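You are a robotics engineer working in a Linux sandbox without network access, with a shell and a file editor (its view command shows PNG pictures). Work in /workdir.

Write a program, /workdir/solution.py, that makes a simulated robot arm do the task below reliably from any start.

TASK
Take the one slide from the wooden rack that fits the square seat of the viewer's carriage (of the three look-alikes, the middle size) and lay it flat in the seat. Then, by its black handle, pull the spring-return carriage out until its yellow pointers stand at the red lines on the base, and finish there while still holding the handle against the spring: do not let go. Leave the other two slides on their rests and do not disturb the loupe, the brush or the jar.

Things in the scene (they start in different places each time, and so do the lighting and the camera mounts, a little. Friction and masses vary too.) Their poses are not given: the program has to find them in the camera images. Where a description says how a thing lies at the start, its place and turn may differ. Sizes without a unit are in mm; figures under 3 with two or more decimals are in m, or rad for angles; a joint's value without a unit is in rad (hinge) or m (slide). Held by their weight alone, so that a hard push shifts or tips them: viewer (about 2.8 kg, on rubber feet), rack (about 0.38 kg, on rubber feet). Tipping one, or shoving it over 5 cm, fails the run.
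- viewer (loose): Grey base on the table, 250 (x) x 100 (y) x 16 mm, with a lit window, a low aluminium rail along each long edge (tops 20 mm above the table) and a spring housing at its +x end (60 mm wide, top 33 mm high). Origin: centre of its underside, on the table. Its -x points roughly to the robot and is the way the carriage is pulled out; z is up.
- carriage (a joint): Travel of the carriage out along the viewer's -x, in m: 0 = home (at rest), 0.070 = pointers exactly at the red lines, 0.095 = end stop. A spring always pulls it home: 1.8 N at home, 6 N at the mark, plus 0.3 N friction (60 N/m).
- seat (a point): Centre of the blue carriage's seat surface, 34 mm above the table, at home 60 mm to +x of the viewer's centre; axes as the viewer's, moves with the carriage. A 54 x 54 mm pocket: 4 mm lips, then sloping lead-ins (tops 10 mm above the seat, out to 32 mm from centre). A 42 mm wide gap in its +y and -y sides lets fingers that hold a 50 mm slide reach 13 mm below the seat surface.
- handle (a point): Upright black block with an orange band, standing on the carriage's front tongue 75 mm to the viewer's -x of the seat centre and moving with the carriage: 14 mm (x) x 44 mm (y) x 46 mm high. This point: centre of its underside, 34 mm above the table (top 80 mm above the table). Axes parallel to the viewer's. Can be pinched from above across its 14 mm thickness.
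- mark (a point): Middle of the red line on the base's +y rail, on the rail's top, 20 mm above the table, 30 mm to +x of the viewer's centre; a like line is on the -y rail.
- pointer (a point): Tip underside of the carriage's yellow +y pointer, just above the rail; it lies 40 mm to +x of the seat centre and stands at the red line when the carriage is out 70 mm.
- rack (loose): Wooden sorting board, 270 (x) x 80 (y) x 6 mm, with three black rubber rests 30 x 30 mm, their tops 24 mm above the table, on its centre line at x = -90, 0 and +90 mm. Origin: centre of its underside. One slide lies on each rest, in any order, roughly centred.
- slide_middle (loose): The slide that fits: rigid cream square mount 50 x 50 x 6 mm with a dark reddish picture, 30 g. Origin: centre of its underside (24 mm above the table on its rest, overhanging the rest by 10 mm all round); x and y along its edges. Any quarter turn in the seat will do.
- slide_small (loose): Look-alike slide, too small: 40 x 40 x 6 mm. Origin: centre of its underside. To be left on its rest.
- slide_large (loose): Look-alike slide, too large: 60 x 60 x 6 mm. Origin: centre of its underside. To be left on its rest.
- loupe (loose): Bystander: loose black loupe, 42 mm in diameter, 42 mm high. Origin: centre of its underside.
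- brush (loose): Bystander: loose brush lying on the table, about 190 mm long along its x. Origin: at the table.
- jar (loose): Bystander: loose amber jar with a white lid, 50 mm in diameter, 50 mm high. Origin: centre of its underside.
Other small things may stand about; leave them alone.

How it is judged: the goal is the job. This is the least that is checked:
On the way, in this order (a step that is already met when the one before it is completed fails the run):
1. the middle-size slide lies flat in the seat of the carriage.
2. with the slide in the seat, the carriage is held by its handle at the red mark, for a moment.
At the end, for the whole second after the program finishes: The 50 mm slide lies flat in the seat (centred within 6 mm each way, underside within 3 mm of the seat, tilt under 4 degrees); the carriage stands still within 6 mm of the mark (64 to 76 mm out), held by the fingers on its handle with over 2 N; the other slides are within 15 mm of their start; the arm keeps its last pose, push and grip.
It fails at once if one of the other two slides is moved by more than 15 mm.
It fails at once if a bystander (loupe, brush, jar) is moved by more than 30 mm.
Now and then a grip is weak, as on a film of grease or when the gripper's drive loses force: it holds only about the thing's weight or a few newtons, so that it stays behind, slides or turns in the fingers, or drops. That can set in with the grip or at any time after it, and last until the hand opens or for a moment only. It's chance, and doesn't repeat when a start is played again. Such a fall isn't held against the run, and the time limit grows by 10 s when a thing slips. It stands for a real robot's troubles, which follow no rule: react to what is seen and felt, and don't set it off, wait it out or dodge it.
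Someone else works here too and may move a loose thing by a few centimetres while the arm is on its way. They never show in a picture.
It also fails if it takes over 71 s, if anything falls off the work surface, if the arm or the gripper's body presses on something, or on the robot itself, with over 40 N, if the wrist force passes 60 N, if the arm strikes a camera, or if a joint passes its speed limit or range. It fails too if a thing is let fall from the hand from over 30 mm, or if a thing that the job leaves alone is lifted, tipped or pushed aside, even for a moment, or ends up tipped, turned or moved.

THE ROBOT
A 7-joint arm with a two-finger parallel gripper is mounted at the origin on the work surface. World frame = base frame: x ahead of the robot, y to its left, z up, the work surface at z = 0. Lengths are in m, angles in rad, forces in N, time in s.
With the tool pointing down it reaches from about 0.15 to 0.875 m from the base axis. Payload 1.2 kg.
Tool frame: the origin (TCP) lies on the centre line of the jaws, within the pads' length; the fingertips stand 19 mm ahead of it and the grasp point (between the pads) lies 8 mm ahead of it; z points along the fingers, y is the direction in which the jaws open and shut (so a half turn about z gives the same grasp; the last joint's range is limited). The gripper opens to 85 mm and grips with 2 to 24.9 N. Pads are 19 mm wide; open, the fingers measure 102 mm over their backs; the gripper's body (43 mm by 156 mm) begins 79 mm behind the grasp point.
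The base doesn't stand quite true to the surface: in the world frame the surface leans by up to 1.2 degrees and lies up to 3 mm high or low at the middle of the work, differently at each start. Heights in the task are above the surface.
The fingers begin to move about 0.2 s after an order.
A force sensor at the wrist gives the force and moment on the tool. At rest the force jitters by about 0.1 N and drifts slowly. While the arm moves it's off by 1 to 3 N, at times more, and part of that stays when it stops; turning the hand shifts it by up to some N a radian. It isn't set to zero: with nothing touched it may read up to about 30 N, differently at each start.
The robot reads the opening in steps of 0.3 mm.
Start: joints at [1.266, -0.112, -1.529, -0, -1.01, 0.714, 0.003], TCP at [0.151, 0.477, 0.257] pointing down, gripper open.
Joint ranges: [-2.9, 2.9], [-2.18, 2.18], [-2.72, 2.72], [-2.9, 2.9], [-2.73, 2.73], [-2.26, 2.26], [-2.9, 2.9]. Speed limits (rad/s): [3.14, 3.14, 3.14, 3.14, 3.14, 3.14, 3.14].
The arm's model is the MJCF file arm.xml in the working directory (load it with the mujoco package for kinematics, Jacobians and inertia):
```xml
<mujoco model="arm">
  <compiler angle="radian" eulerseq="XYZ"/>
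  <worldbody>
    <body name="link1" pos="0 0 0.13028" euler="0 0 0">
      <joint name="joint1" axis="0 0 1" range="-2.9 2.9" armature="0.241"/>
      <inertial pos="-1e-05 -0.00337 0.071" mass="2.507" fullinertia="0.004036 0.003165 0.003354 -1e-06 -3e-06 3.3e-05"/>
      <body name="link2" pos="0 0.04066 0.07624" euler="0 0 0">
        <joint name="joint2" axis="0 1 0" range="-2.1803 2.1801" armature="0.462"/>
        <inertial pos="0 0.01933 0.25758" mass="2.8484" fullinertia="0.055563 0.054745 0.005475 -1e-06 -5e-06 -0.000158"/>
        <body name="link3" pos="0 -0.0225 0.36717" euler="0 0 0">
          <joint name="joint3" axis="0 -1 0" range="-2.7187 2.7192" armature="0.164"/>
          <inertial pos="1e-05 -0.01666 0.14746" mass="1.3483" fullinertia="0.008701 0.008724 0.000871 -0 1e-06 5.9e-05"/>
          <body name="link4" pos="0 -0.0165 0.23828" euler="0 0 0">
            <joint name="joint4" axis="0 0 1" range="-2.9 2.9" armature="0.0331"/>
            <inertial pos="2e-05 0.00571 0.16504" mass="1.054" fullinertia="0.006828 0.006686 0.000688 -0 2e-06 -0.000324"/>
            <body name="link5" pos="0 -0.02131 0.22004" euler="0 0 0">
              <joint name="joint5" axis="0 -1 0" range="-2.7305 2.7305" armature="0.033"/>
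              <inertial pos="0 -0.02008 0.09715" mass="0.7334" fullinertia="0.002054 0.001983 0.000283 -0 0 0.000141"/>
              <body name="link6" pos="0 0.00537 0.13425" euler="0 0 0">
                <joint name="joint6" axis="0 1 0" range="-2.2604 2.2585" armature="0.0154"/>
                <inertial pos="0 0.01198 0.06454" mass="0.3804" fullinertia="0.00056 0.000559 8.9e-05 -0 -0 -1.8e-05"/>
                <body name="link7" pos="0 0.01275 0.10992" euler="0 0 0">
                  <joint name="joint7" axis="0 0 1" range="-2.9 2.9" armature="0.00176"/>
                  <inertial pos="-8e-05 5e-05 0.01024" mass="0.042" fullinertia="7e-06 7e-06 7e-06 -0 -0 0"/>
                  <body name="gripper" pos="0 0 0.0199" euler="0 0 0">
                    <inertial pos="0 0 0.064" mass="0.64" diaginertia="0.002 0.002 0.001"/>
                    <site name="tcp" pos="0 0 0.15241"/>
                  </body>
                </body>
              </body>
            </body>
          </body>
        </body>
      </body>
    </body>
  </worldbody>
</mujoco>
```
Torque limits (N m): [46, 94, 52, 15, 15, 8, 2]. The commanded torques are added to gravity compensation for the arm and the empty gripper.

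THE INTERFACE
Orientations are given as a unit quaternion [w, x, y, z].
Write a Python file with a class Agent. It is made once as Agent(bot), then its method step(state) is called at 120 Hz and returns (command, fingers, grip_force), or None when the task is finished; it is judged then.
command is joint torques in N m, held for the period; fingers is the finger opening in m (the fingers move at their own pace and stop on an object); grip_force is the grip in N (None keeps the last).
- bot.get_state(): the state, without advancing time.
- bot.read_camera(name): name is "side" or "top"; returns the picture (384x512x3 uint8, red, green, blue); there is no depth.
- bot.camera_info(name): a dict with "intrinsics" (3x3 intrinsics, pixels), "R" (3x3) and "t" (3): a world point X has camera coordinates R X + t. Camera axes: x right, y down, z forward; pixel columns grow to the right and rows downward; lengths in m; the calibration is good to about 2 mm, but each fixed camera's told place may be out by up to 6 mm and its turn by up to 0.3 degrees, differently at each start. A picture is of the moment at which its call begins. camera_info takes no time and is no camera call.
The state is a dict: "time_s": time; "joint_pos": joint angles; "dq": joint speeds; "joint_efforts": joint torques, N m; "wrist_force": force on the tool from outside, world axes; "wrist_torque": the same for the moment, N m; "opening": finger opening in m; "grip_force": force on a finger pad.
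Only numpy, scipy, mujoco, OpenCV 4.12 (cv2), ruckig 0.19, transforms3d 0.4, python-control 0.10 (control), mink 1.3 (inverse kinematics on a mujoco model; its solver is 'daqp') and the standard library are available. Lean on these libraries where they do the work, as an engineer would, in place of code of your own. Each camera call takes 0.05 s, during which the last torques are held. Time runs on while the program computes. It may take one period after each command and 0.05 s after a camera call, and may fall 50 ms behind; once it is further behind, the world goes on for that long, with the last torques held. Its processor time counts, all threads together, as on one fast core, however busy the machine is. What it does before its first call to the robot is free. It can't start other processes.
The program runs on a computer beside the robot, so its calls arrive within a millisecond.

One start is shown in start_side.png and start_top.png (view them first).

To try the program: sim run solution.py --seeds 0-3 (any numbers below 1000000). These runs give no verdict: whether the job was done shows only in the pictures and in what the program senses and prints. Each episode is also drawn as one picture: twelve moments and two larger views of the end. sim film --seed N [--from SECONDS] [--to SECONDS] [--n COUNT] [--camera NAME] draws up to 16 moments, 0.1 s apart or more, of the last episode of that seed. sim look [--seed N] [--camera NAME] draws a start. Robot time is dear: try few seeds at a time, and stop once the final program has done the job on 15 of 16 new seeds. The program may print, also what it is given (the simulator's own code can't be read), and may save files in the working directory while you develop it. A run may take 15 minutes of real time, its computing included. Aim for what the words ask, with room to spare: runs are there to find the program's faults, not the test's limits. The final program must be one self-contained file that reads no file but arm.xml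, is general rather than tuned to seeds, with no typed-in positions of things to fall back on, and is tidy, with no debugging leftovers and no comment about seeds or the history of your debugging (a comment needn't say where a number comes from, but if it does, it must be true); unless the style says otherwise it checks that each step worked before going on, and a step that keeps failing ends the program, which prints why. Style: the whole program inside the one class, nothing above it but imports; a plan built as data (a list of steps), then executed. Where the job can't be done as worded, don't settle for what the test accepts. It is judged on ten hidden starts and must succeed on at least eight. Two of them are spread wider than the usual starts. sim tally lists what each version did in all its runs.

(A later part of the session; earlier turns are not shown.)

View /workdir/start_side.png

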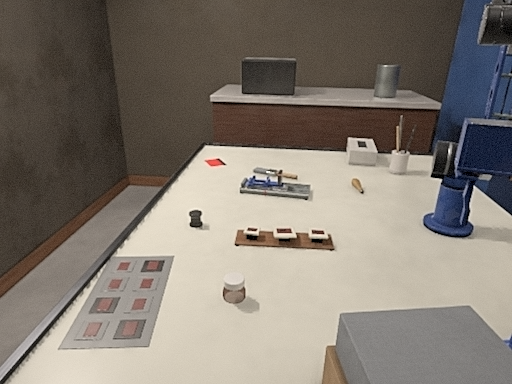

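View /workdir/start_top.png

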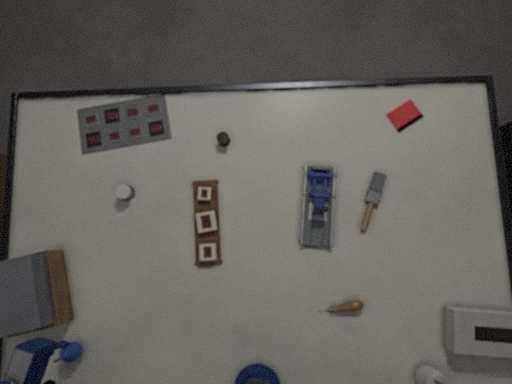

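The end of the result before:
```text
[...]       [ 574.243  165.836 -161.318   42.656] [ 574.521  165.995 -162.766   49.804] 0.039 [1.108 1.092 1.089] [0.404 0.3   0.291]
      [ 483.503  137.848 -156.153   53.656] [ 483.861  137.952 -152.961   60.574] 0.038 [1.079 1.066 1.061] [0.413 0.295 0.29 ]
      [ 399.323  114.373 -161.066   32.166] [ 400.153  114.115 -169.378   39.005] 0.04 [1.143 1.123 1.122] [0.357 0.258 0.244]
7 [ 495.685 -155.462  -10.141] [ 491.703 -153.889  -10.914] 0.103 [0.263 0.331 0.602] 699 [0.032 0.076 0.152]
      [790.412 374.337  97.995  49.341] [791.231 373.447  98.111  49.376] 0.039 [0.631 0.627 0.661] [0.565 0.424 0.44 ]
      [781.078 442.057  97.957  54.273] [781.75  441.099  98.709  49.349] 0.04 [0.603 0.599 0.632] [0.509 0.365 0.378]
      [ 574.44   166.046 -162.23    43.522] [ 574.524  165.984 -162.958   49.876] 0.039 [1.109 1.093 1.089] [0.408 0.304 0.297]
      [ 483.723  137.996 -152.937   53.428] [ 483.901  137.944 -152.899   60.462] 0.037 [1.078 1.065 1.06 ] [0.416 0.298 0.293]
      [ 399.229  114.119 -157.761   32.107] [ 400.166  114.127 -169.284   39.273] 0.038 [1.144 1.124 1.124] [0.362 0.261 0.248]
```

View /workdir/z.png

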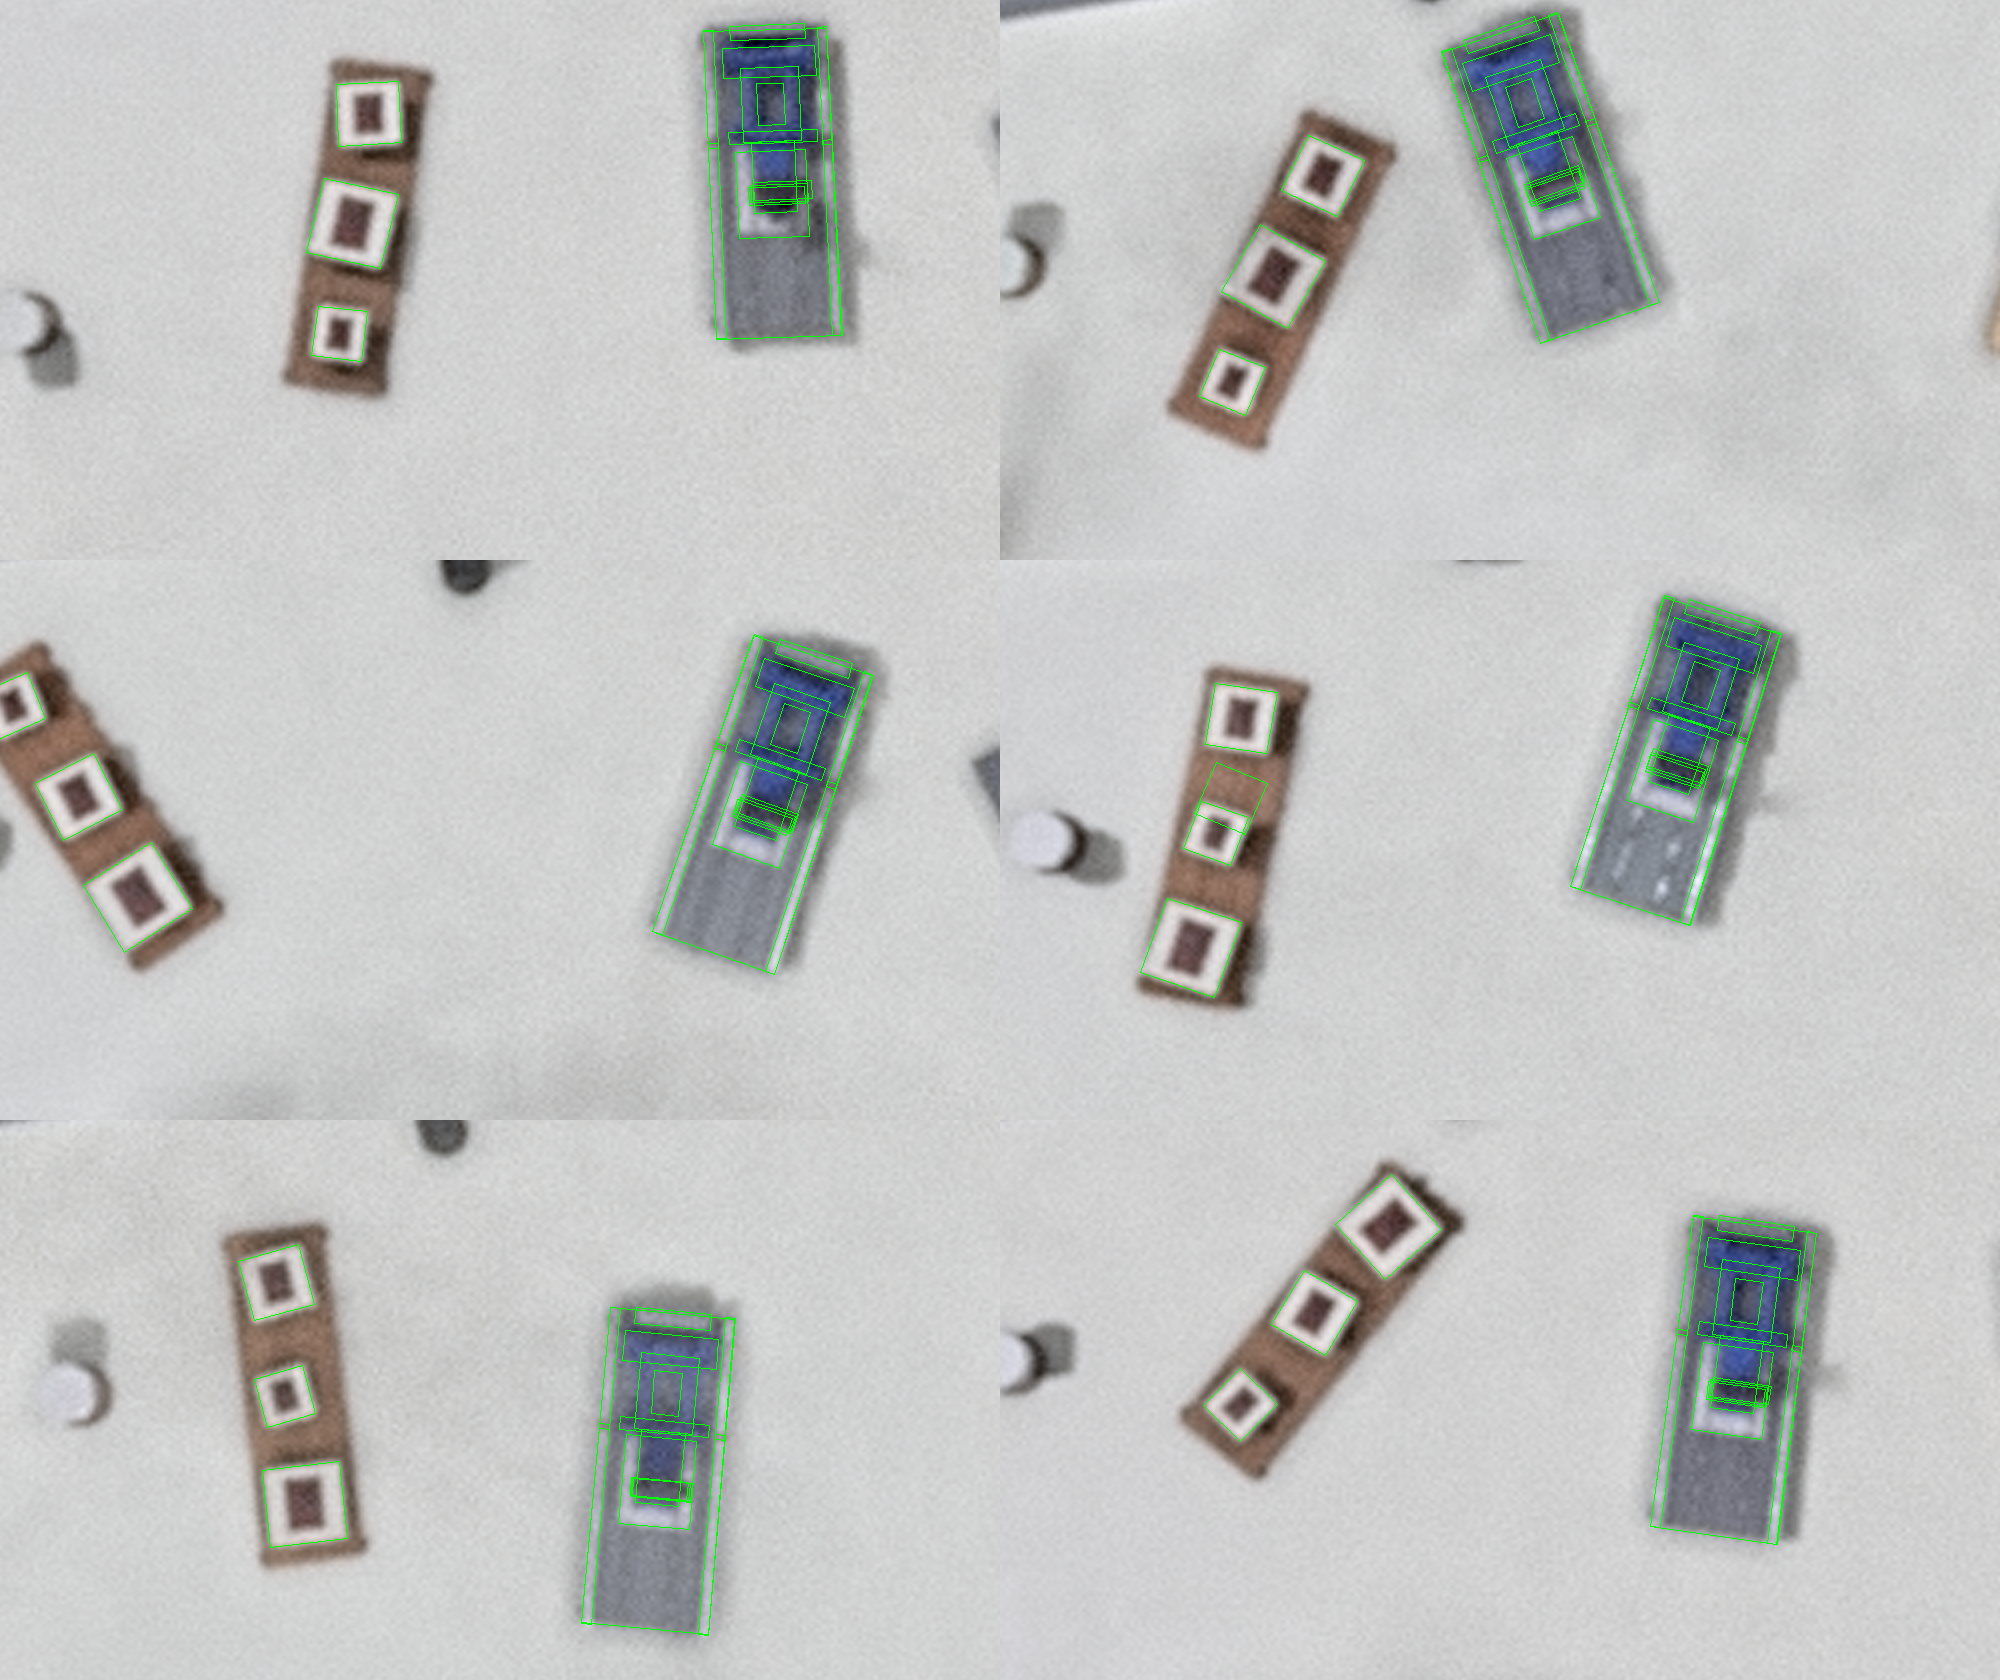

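```bash
cd /workdir; cat > solution.py <<'E'
import collections

import cv2
import mink
import mujoco
import numpy as np
import ruckig
from scipy.optimize import least_squares


class Agent:
    DT = 1 / 120
    TIP = 0.019
    TORQUE_LIMIT = np.array([46, 94, 52, 15, 15, 8, 2.0])
    DOWN = np.array([0, 0, -1.0])

    SEAT_X, HANDLE_X, TRAVEL = 0.060, -0.015, 0.070
    SEAT_Z, HANDLE_TOP, SLIDE_TOP = 0.034, 0.080, 0.030
    SLIDE, SLIDE_THICK = 0.050, 0.006

    BASE_FACES = [
        ("base", -125, 125, -50, 50, 16), ("window", -45, 25, -28, 28, 16),
        ("left rail", -125, 125, 42, 50, 20), ("right rail", -125, 125, -50, -42, 20),
        ("mark", 28, 32, 42, 50, 20), ("mark", 28, 32, -50, -42, 20),
        ("housing", 113, 125, -30, 30, 33)]
    CARRIAGE_FACES = [
        ("blue", -27, 30, -17, 17, 34), ("blue", 30, 90, -23, 23, 34), ("hole", 43, 77, -11, 11, 34),
        ("blue", 28, 38, -35, 35, 38), ("blue", 82, 106, -37, 37, 36),
        ("handle", -22, -8, -22, 22, 45), ("handle", -22, -8, -22, 22, 62), ("handle", -22, -8, -22, 22, 80)]

    def __init__(self, bot):
        cv2.setNumThreads(1)
        self.bot = bot
        self.model = mujoco.MjModel.from_xml_path("arm.xml")
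        self.model.opt.gravity[:] = 0
        self.data = mujoco.MjData(self.model)
        self.ik = mink.Configuration(self.model)
        self.tool_task = mink.FrameTask("tcp", "site", position_cost=1.0, orientation_cost=0.5)
        self.posture_task = mink.PostureTask(self.model, cost=1e-3, gain=0.01)
        self.cams = {name: bot.camera_info(name) for name in ("top", "side")}
        self.pixels = np.stack(np.meshgrid(np.arange(512), np.arange(384)), -1).reshape(-1, 2)
        self.ground = self.on_plane(self.pixels, 0.025)
        reach = np.linalg.norm(self.ground, axis=1)
        self.in_reach = ((reach > 0.2) & (reach < 0.85) & (self.ground[:, 0] > 0.2)).reshape(384, 512)

        self.forces = collections.deque(maxlen=60)
        self.sense(bot.get_state())
        self.ik.update(self.q)
        self.posture_task.set_target(self.q * [1, 1, 1, 0, 1, 1, 1])
        self.goal = np.r_[self.tip, self.yaw]
        self.q_goal, self.dq_goal = self.q.copy(), np.zeros(7)
        self.integral = np.zeros(7)
        self.coasting = False
        self.fingers, self.grip = 0.085, 10.0
        self.bias = np.zeros(2)
        self.plan = [self.survey, self.feel_viewer, self.pick, self.place, self.check_seated, self.take_handle, self.pull]
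        self.runner = self.execute()

    def step(self, state):
        self.sense(state)
        if next(self.runner, "done") == "done":
            return None
        return self.servo(), self.fingers, self.grip

    def execute(self):
        for action in self.plan:
            yield from action()

    def say(self, *a):
        print(f"{self.time:5.1f}", *[np.round(x, 4) if not isinstance(x, str) else x for x in a])

    def snap(self, name):
        yield

    # steps
    def survey(self):
        yield from self.look()
        self.viewer = self.find_viewer()
        self.slides = self.find_slides()
        self.say("viewer", self.viewer, "slides", np.array(self.slides))

    def at_viewer(self, x, y, z, turn=0.0):
        return np.r_[self.viewer[:2] + self.bias + self.rot(self.viewer[2]) @ [x, y], z, self.viewer[2] + turn]

    def feel_viewer(self):
        yaw = self.viewer[2]
        ex, ey = np.r_[self.rot(yaw)[:, 0], 0], np.r_[self.rot(yaw)[:, 1], 0]
        self.fingers = 0.078
        yield from self.move(self.at_viewer(self.HANDLE_X, 0, 0.11))
        yield from self.snap("over handle")
        yield from self.move(self.at_viewer(self.HANDLE_X, 0, 0.062), 0.1)
        hit = yield from self.touch(ey, 0.035)
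        y = (hit - self.at_viewer(0, 0, 0)[:3]) @ ey - (self.opening / 2 - 0.022)
        self.bias += y * ey[:2]
        yield from self.move(self.at_viewer(self.HANDLE_X, 0, 0.062))
        yield from self.move(self.at_viewer(self.HANDLE_X - 0.034, 0, 0.062))
        yield from self.set_fingers(0.02)
        hit = yield from self.touch(ex, 0.035)
        x = (hit - self.at_viewer(self.HANDLE_X, 0, 0)[:3]) @ ex + 0.007 + 0.0095
        self.bias += x * ex[:2]
        yield from self.move(self.at_viewer(self.HANDLE_X - 0.025, 0, 0.062))
        yield from self.move(self.at_viewer(self.HANDLE_X - 0.025, 0, 0.10))
        self.fingers = 0.028
        yield from self.move(self.at_viewer(self.SEAT_X, 0, 0.10))
        yield from self.move(self.at_viewer(self.SEAT_X, 0, 0.048))
        hit = yield from self.touch(self.DOWN, 0.03)
        self.seat_z = hit[2]
        self.say("bias", self.bias, "seat", self.seat_z)
        yield from self.move(self.at_viewer(self.SEAT_X, 0, 0.10))

    def pick(self):
        slide = self.slides[1]
        row = self.slides[2][:2] - self.slides[0][:2]
        row = np.arctan2(row[1], row[0])
        row = self.nearest(row, self.viewer[2], np.pi)
        yaw = self.nearest(slide[2], row, np.pi / 2)
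        xy = slide[:2] + self.bias
        self.fingers = 0.0
        yield from self.move([*xy, 0.10, yaw])
        yield from self.snap("over slide")
        yield from self.move([*xy, 0.044, yaw])
        top = (yield from self.touch(self.DOWN, 0.03))[2]
        self.say("slide top", top)
        yield from self.move([*xy, top + 0.008, yaw])
        yield from self.snap("at slide")
        yield from self.set_fingers(0.07)
        yield from self.move([*xy, top - 0.012, yaw], 0.05)
        self.grip = 15
        yield from self.set_fingers(0.0)
        self.say("gripped", self.opening, self.state["grip_force"])
        yield from self.move([*xy, 0.07, yaw], 0.15)
        yield from self.snap("lifted")

    def place(self):
        yield from self.move(self.at_viewer(self.SEAT_X, 0, 0.07), 0.3)
        yield from self.snap("over seat")
        yield from self.move(self.at_viewer(self.SEAT_X, 0, self.seat_z + 0.008))
        hit = yield from self.touch(self.DOWN, 0.02)
        self.say("placed", hit[2] + 0.006 - self.seat_z, self.opening)
        yield from self.set_fingers(0.066)
        yield from self.move(self.at_viewer(self.SEAT_X, 0, self.seat_z + 0.016))
        yield from self.snap("released")

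    def check_seated(self):
        yield from self.set_fingers(0.0)
        hit = yield from self.touch(self.DOWN, 0.02)
        self.say("slide top over seat", hit[2] - self.seat_z)
        yield from self.move(self.at_viewer(self.SEAT_X, 0, 0.10))

    def take_handle(self):
        self.turn = np.pi / 2 if self.q[6] > 0 else -np.pi / 2
        self.fingers = 0.04
        yield from self.move(self.at_viewer(self.HANDLE_X, 0, 0.10, self.turn))
        yield from self.snap("over handle 2")
        yield from self.move(self.at_viewer(self.HANDLE_X, 0, self.seat_z + 0.02, self.turn), 0.1)
        ex = np.r_[self.rot(self.viewer[2])[:, 0], 0]
        hit = yield from self.touch(ex, 0.03)
        self.home = self.HANDLE_X + (hit - self.at_viewer(self.HANDLE_X, 0, 0)[:3]) @ ex - (self.opening / 2 - 0.007)
        self.say("home", self.home - self.HANDLE_X)
        yield from self.move(self.at_viewer(self.home, 0, self.seat_z + 0.02, self.turn), 0.1)
        self.grip = 22
        yield from self.set_fingers(0.0)
        self.say("gripped", self.opening, self.state["grip_force"])

    def pull(self):
        yield from self.move(self.at_viewer(self.home - self.TRAVEL, 0, self.seat_z + 0.02, self.turn), 0.06)
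        yield from self.wait(0.5)
        yield from self.snap("pulled")
        self.say("pulled", self.opening, self.state["grip_force"])

    # motion
    def sense(self, state):
        self.state = state
        self.time, self.opening = state["time_s"], state["opening"]
        self.q, self.dq = np.array(state["joint_pos"]), np.array(state["dq"])
        self.forces.append(np.array(state["wrist_force"]))
        self.data.qpos[:], self.data.qvel[:] = self.q, self.dq
        mujoco.mj_forward(self.model, self.data)
        tool = self.data.site_xmat[0].reshape(3, 3)
        self.tip = self.data.site_xpos[0] + self.TIP * tool[:, 2]
        self.yaw = np.arctan2(-tool[0, 1], tool[1, 1])

    def force(self, samples=3):
        return np.mean(list(self.forces)[-samples:], 0)

    KP = np.array([900, 1200, 800, 80, 150, 60, 6.0])
    KD = np.array([50, 70, 40, 3, 6, 2, 0.15])
    FRICTION = np.zeros(7)

    def servo(self):
        if self.coasting:
            self.coasting = False
            return self.integral.copy()
        c, s = np.cos(self.goal[3]), np.sin(self.goal[3])
        tool = mink.SO3.from_matrix(np.array([[-c, -s, 0], [-s, c, 0], [0, 0, -1.0]]))
        self.tool_task.set_target(mink.SE3.from_rotation_and_translation(tool, self.goal[:3] + [0, 0, self.TIP]))
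        dq = mink.solve_ik(self.ik, [self.tool_task, self.posture_task], self.DT, "daqp", damping=1e-9)
        ddq = np.clip((dq - self.dq_goal) / self.DT, -10, 10)
        error = self.ik.q - self.q
        self.ik.integrate_inplace(dq, self.DT)
        self.dq_goal = dq
        inertial = np.zeros(7)
        mujoco.mj_mulM(self.model, self.data, inertial, ddq)
        self.integral = np.clip(self.integral + 4 * self.KP * error * self.DT, -0.15 * self.TORQUE_LIMIT, 0.15 * self.TORQUE_LIMIT)
        torque = (inertial + self.data.qfrc_bias + self.KP * error + self.KD * (dq - self.dq) + self.integral
                  + self.FRICTION * np.tanh(dq / 0.01))
        return np.clip(torque, -self.TORQUE_LIMIT, self.TORQUE_LIMIT)

    def wait(self, seconds):
        end = self.time + seconds
        while self.time < end:
            yield

    def move(self, target, speed=0.4, stop=None):
        inp = ruckig.InputParameter(4)
        inp.current_position, inp.target_position = list(self.goal), list(target)
        inp.max_velocity, inp.max_acceleration, inp.max_jerk = [speed] * 3 + [1.6], [1.0] * 3 + [5.0], [8.0] * 3 + [40.0]
        inp.synchronization = ruckig.Synchronization.Phase
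        path = ruckig.Trajectory(4)
        ruckig.Ruckig(4).calculate(inp, path)
        for t in np.arange(self.DT, path.duration + self.DT, self.DT):
            self.goal = np.array(path.at_time(min(t, path.duration))[0])
            yield
            if stop and stop():
                return True
        return False

    def touch(self, direction, distance, speed=0.02, limit=4.0):
        yield from self.wait(0.15)
        zero = self.force(8)
        hit = yield from self.move(self.goal + np.r_[direction * distance, 0], speed,
                                   lambda: (zero - self.force()) @ direction > limit)
        spot = self.tip.copy()
        self.say("touch", hit, spot, self.goal[:3] - spot)
        return spot if hit else None

    def set_fingers(self, width):
        self.fingers = width
        yield from self.wait(0.25)
        still, last = self.time, self.opening
        while self.time - still < 0.12 and abs(self.opening - width) > 0.0005:
            yield
            if abs(self.opening - last) > 0.0005:
                still, last = self.time, self.opening

    # vision
    @staticmethod
    def rot(angle):
        return np.array([[np.cos(angle), -np.sin(angle)], [np.sin(angle), np.cos(angle)]])

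    @staticmethod
    def nearest(angle, wanted, period):
        return wanted + (angle - wanted + period / 2) % period - period / 2

    def on_plane(self, pixels, z):
        cam = self.cams["top"]
        eye = -cam["R"].T @ cam["t"]
        rays = np.c_[pixels, np.ones(len(pixels))] @ np.linalg.inv(cam["intrinsics"]).T @ cam["R"]
        return eye[:2] + rays[:, :2] / rays[:, 2:] * (z - eye[2])

    def look(self):
        self.coasting = True
        yield
        image = np.mean([self.bot.read_camera("top") for _ in range(2)], 0, dtype=np.float32)
        image /= np.median(image[self.in_reach][::7], 0)
        small = cv2.resize(image.mean(2), None, fx=0.25, fy=0.25, interpolation=cv2.INTER_AREA)
        light = cv2.blur(cv2.morphologyEx(small, cv2.MORPH_CLOSE, np.ones((13, 13))), (7, 7))
        self.image = image / cv2.resize(light, image.shape[1::-1])[..., None]

    def fit(self, faces, pose, half):
        stress_hue = 2.5 * np.eye(3) - 0.5
        unit = np.array([0.001, 0.001, 0.02, 0.001])[:len(pose)]

        def compare(pose):
            turn = self.rot(pose[2])
            flat, lean = (((foot - pose[:2]) @ turn).T * 1000).astype("f4"), (slope @ turn).T.astype("f4")
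            drawn = faces(pose)
            names = list(dict.fromkeys(["around"] + [face[0] for face in drawn]))
            cover = np.zeros((len(names), len(foot)), "f4")
            cover[0] = 1
            for name, x0, x1, y0, y1, z in drawn:
                u, v = flat + lean * z
                edges = np.tanh(np.array([u - x0, u - x1, v - y0, v - y1], "f4") / 3.5)
                inside = (edges[0] - edges[1]) * (edges[2] - edges[3]) / 4
                cover *= 1 - inside
                cover[names.index(name)] += inside
            cover = cover.astype(float)
            colours = np.linalg.solve(cover @ cover.T + 1e-3 * np.eye(len(names)), cover @ seen)
            return ((cover.T @ colours - seen) @ stress_hue).ravel(), dict(zip(names, colours))

        for _ in range(2):
            near = np.flatnonzero(np.all(abs((self.ground - pose[:2]) @ self.rot(pose[2])) < half, 1))
            seen = self.image.reshape(-1, 3)[near]
            foot = self.on_plane(self.pixels[near], 0.0)
            slope = self.on_plane(self.pixels[near], 1.0) - foot
            best = least_squares(lambda d: compare(pose + unit * (d - 1))[0], np.ones(len(pose)), method="lm",
                                 diff_step=0.05, xtol=0.01, ftol=1e-3, max_nfev=30)
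            pose = pose + unit * (best.x - 1)
        misfit, colours = compare(pose)
        return pose, misfit.std(), colours

    def find_viewer(self):
        blue = ((self.image[..., 2] - self.image[..., 0] > 0.14) & self.in_reach & (abs(self.ground[:, 1]) < 0.4).reshape(384, 512)).astype("u1")
        _, labels, stats, _ = cv2.connectedComponentsWithStats(cv2.morphologyEx(blue, cv2.MORPH_CLOSE, np.ones((5, 5))))
        points = self.on_plane(np.argwhere(labels == 1 + np.argmax(stats[1:, 4]))[:, ::-1], self.SEAT_Z)
        centre, axis = points.mean(0), np.linalg.eigh(np.cov(points.T))[1][:, 1]
        axis *= np.sign(axis @ centre)
        guess = np.r_[centre - 0.055 * axis, np.arctan2(axis[1], axis[0])]
        return self.fit(lambda pose: self.BASE_FACES + self.CARRIAGE_FACES, guess, (0.12, 0.05))[0]

    def find_slides(self):
        def faces(pose):
            h = 500 * pose[3]
            return [("mount", -h, h, -h, h, 30), ("picture", -0.68 * h, 0.68 * h, -0.46 * h, 0.46 * h, 30)]

        guesses, slides = [], []
        for level in (0.55, 0.7):
            _, labels, stats, _ = cv2.connectedComponentsWithStats(((self.image.mean(2) < level) & self.in_reach).astype("u1"), connectivity=4)
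            for label in np.flatnonzero((stats[:, 4] > 20) & (stats[:, 4] < 170)):
                blob = labels == label
                red, _, blue = self.image[blob].mean(0)
                points = self.on_plane(np.argwhere(blob)[:, ::-1], self.SLIDE_TOP)
                centre, (spread, axes) = points.mean(0), np.linalg.eigh(np.cov(points.T))
                if red > 1.1 * blue and spread[1] < 5 * spread[0] and all(np.linalg.norm(centre - g[:2]) > 0.015 for g in guesses):
                    guesses.append(np.r_[centre, np.arctan2(axes[1, 1], axes[0, 1]), np.sqrt(12 * spread[1]) / 0.6])
        for guess in guesses:
            pose, misfit, colours = self.fit(faces, guess, guess[3] / 2 + 0.004)
            if misfit < 0.09 and colours["mount"].min() > 0.8 and colours["picture"].max() < 0.7:
                slides.append(pose)
        return sorted(slides, key=lambda pose: pose[3])
E
cat > wrap.py <<'E'

import pickle as _p
_Base=Agent
class Agent(_Base):
    def __init__(s,bot):
        s.L=[]; s.S=[]; super().__init__(bot); s.tag='%05d'%(abs(s.cams['top']['t'][0])*1e7%1e5); print('tag',s.tag)
    def snap(s,name):
        yield from s.wait(0.15)
        s.coasting=True
        yield
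        s.S.append((name,s.time,s.q.copy(),s.opening,s.bot.read_camera('top'),s.bot.read_camera('side')))
    def step(s,st):
        try: r=super().step(st)
        except Exception:
            import traceback; print(traceback.format_exc()); r=None
        if r is not None: s.L.append(np.r_[s.time,s.q,s.dq,s.ik.q,r[0],s.tip,s.goal,st['wrist_force'],s.opening,st['grip_force'],s.dq_goal,s.integral,st['wrist_torque']])
        else: _p.dump(dict(L=np.array(s.L),S=s.S,cams=s.cams,viewer=s.viewer,slides=s.slides,bias=s.bias),open(f'data/run{s.tag}.pkl','wb'))
        return r
E
cat solution.py wrap.py > dev.py; time sim run dev.py --seeds 0; python -c "import matplotlib; print('mpl')"
```

```text
seed 0: ran (5.69 s, 0.07 s of it while the program computed)
  peaks (forces smoothed over 0.04 s; joint_speed as a share of its limit): {'wrist_N': 8.09, 'joint_speed': 0.92}
  printed:
    tag 28388
      0.0 viewer [ 0.5478 -0.1787 -0.3439] slides [[ 0.6282  0.4145 -2.7265  0.0405]
     [ 0.5556  0.3597 -2.6565  0.051 ]
     [ 0.4766  0.311  -2.5652  0.0622]]
    Traceback (most recent call last):
      File "/workdir/dev.py", line 343, in step
        try: r=super().step(st)
               ~~~~~~~~~~~~^^^^
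      File "/workdir/dev.py", line 61, in step
        if next(self.runner, "done") == "done":
           ~~~~^^^^^^^^^^^^^^^^^^^^^
      File "/workdir/dev.py", line 67, in execute
        yield from action()
      File "/workdir/dev.py", line 92, in feel_viewer
        hit = yield from self.touch(ey, 0.035)
              ^^^^^^^^^^^^^^^^^^^^^^^^^^^^^^^^
      File "/workdir/dev.py", line 234, in touch
        self.say("touch", hit, spot, self.goal[:3] - spot)
        ~~~~~~~~^^^^^^^^^^^^^^^^^^^^^^^^^^^^^^^^^^^^^^^^^^
      File "/workdir/dev.py", line 70, in say
        print(f"{self.time:5.1f}", *[np.round(x, 4) if not isinstance(x, str) else x for x in a])
                                     ~~~~~~~~^^^^^^
    numpy._core._exceptions._UFuncOutputCastingError: Cannot cast ufunc 'multiply' output from dtype('float64') to dtype('bool') with casting rule 'same_kind'
seed 0 drawn, picture: /workdir/pics/film_9_0.png
1 run
mpl

real	0m18.384s
user	0m0.042s
sys	0m0.021s
```

```bash
cd /workdir; sed -i 's/self.say("touch", hit,/self.say("touch", int(hit),/' solution.py; cat > pl.py <<'E'
import pickle,sys,numpy as np,matplotlib; matplotlib.use('Agg'); import matplotlib.pyplot as P
d=pickle.load(open(f'data/run{sys.argv[1]}.pkl','rb')); L=d['L']
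if len(sys.argv)>2: L=L[(L[:,0]>float(sys.argv[2]))&(L[:,0]<float(sys.argv[3]))]
t=L[:,0]; q,dq,qd,tau,tip,goal,F=L[:,1:8],L[:,8:15],L[:,15:22],L[:,22:29],L[:,29:32],L[:,32:36],L[:,36:39]
f,a=P.subplots(7,2,figsize=(18,14),sharex=True)
for j in range(7): a[j,0].plot(t,dq[:,j],t,L[:,41+j],lw=.7); b=a[j,0].twinx(); b.plot(t,tau[:,j],'k',lw=.4)
a[0,1].plot(t,(goal[:,:3]-tip)*1000); a[0,1].set_title('err mm'); a[1,1].plot(t,F-d['L'][0,36:39]); a[2,1].plot(t,tip); a[3,1].plot(t,L[:,39]*1000,t,L[:,40])
a[4,1].plot(t,(qd-q)[:,:3]); a[5,1].plot(t,(qd-q)[:,3:]); a[6,1].plot(t,L[:,48:55])
for x in a.ravel(): x.grid()
P.tight_layout(); P.savefig('z.png',dpi=90)
E
python pl.py 28388
```

View /workdir/z.png

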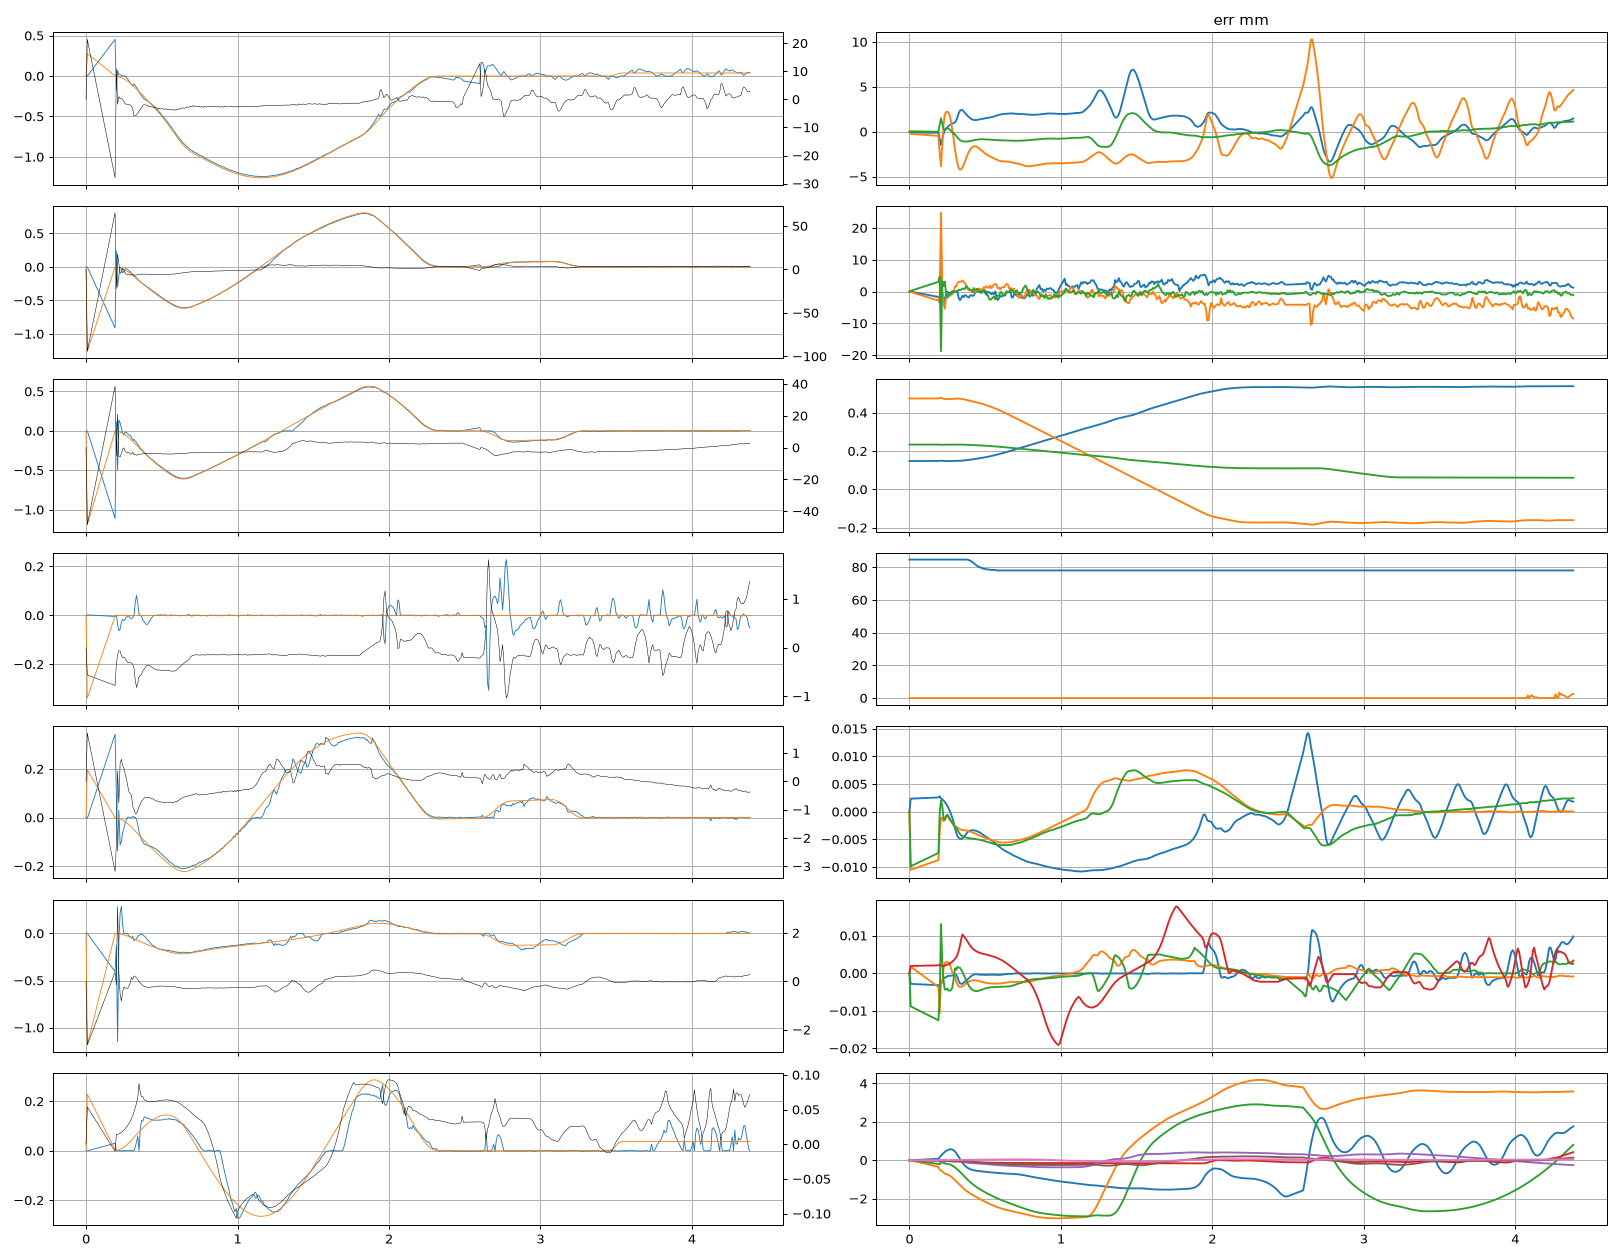

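```bash
cd /workdir; cat > an.py <<'E'
import pickle,sys,numpy as np,matplotlib; matplotlib.use('Agg'); import matplotlib.pyplot as P, mujoco
d=pickle.load(open(f'data/run{sys.argv[1]}.pkl','rb')); L=d['L']; L=L[L[:,0]>0.15]
t=L[:,0]; q,dq,qd,tau=L[:,1:8],L[:,8:15],L[:,15:22],L[:,22:29]
f,a=P.subplots(7,3,figsize=(20,14))
th=np.vstack([np.zeros(7),np.cumsum((dq[1:]+dq[:-1])/2*np.diff(t)[:,None],0)])
m=mujoco.MjModel.from_xml_path('arm.xml'); m.opt.gravity[:]=0; D=mujoco.MjData(m)
from scipy.ndimage import gaussian_filter1d as g
acc=g(np.gradient(dq,t,axis=0),3,axis=0); ID=[]
for i in range(len(t)):
    D.qpos[:]=q[i];D.qvel[:]=dq[i];D.qacc[:]=acc[i];mujoco.mj_inverse(m,D);ID.append(D.qfrc_inverse.copy())
M=np.zeros((7,7)); mujoco.mj_fullM(m,M,D.qM) if hasattr(D,'qM') else None; print(M.round(3))
r=g(tau,3,axis=0)-np.array(ID)
for j in range(7):
    a[j,0].plot(t,th[:,j]-(q[:,j]-q[0,j])); a[j,1].plot(t,dq[:,j],t,np.gradient(q[:,j],t),lw=.7); a[j,1].set_xlim(2.2,4.4); a[j,1].set_ylim(-.25,.25); a[j,2].plot(dq[20:,j],r[20:,j],'.'); a[j,2].grid();a[j,0].grid()
P.tight_layout(); P.savefig('z.png',dpi=85)
print(np.c_[t,tau[:,:3],dq[:,:3]][:12].round(3))
E
python an.py 28388
```

View /workdir/z.png

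```text
Traceback (most recent call last):
  File "/workdir/an.py", line 11, in <module>
    M=np.zeros((7,7)); mujoco.mj_fullM(m,M,D.qM) if hasattr(D,'qM') else None; print(M.round(3))
                       ~~~~~~~~~~~~~~~^^^^^^^^^^
TypeError: mj_fullM(): incompatible function arguments. The following argument types are supported:
    1. (m: mujoco._structs.MjModel, d: mujoco._structs.MjData, dst: typing.Annotated[numpy.typing.NDArray[numpy.float64], "[m, n]", "flags.writeable", "flags.c_contiguous"]) -> None

Invoked with: <mujoco._structs.MjModel object at 0x7fcc5e04cab0>, array([[0., 0., 0., 0., 0., 0., 0.],
       [0., 0., 0., 0., 0., 0., 0.],
       [0., 0., 0., 0., 0., 0., 0.],
       [0., 0., 0., 0., 0., 0., 0.],
       [0., 0., 0., 0., 0., 0., 0.],
       [0., 0., 0., 0., 0., 0., 0.],
       [0., 0., 0., 0., 0., 0., 0.]]), array([ 1.08697791e+00,  1.79608070e+00, -4.11656815e-02,  1.00875342e+00,
       -6.84571586e-01,  6.18762071e-03,  1.08774555e-01, -1.70680491e-02,
        1.61732091e-02,  1.73159372e-01,  1.25599710e-01, -2.48094855e-03,
        1.71971808e-01, -5.34011107e-02,  4.75553926e-03,  4.41992999e-02,
       -4.66731947e-02,  9.95260579e-05, -6.09451765e-02,  4.97683992e-03,
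       -8.32896523e-04,  2.76700037e-03, -2.26661350e-07,  4.46103278e-07,
        2.03421180e-04,  1.02751260e-05, -9.58699769e-06, -1.00890223e-03])
```

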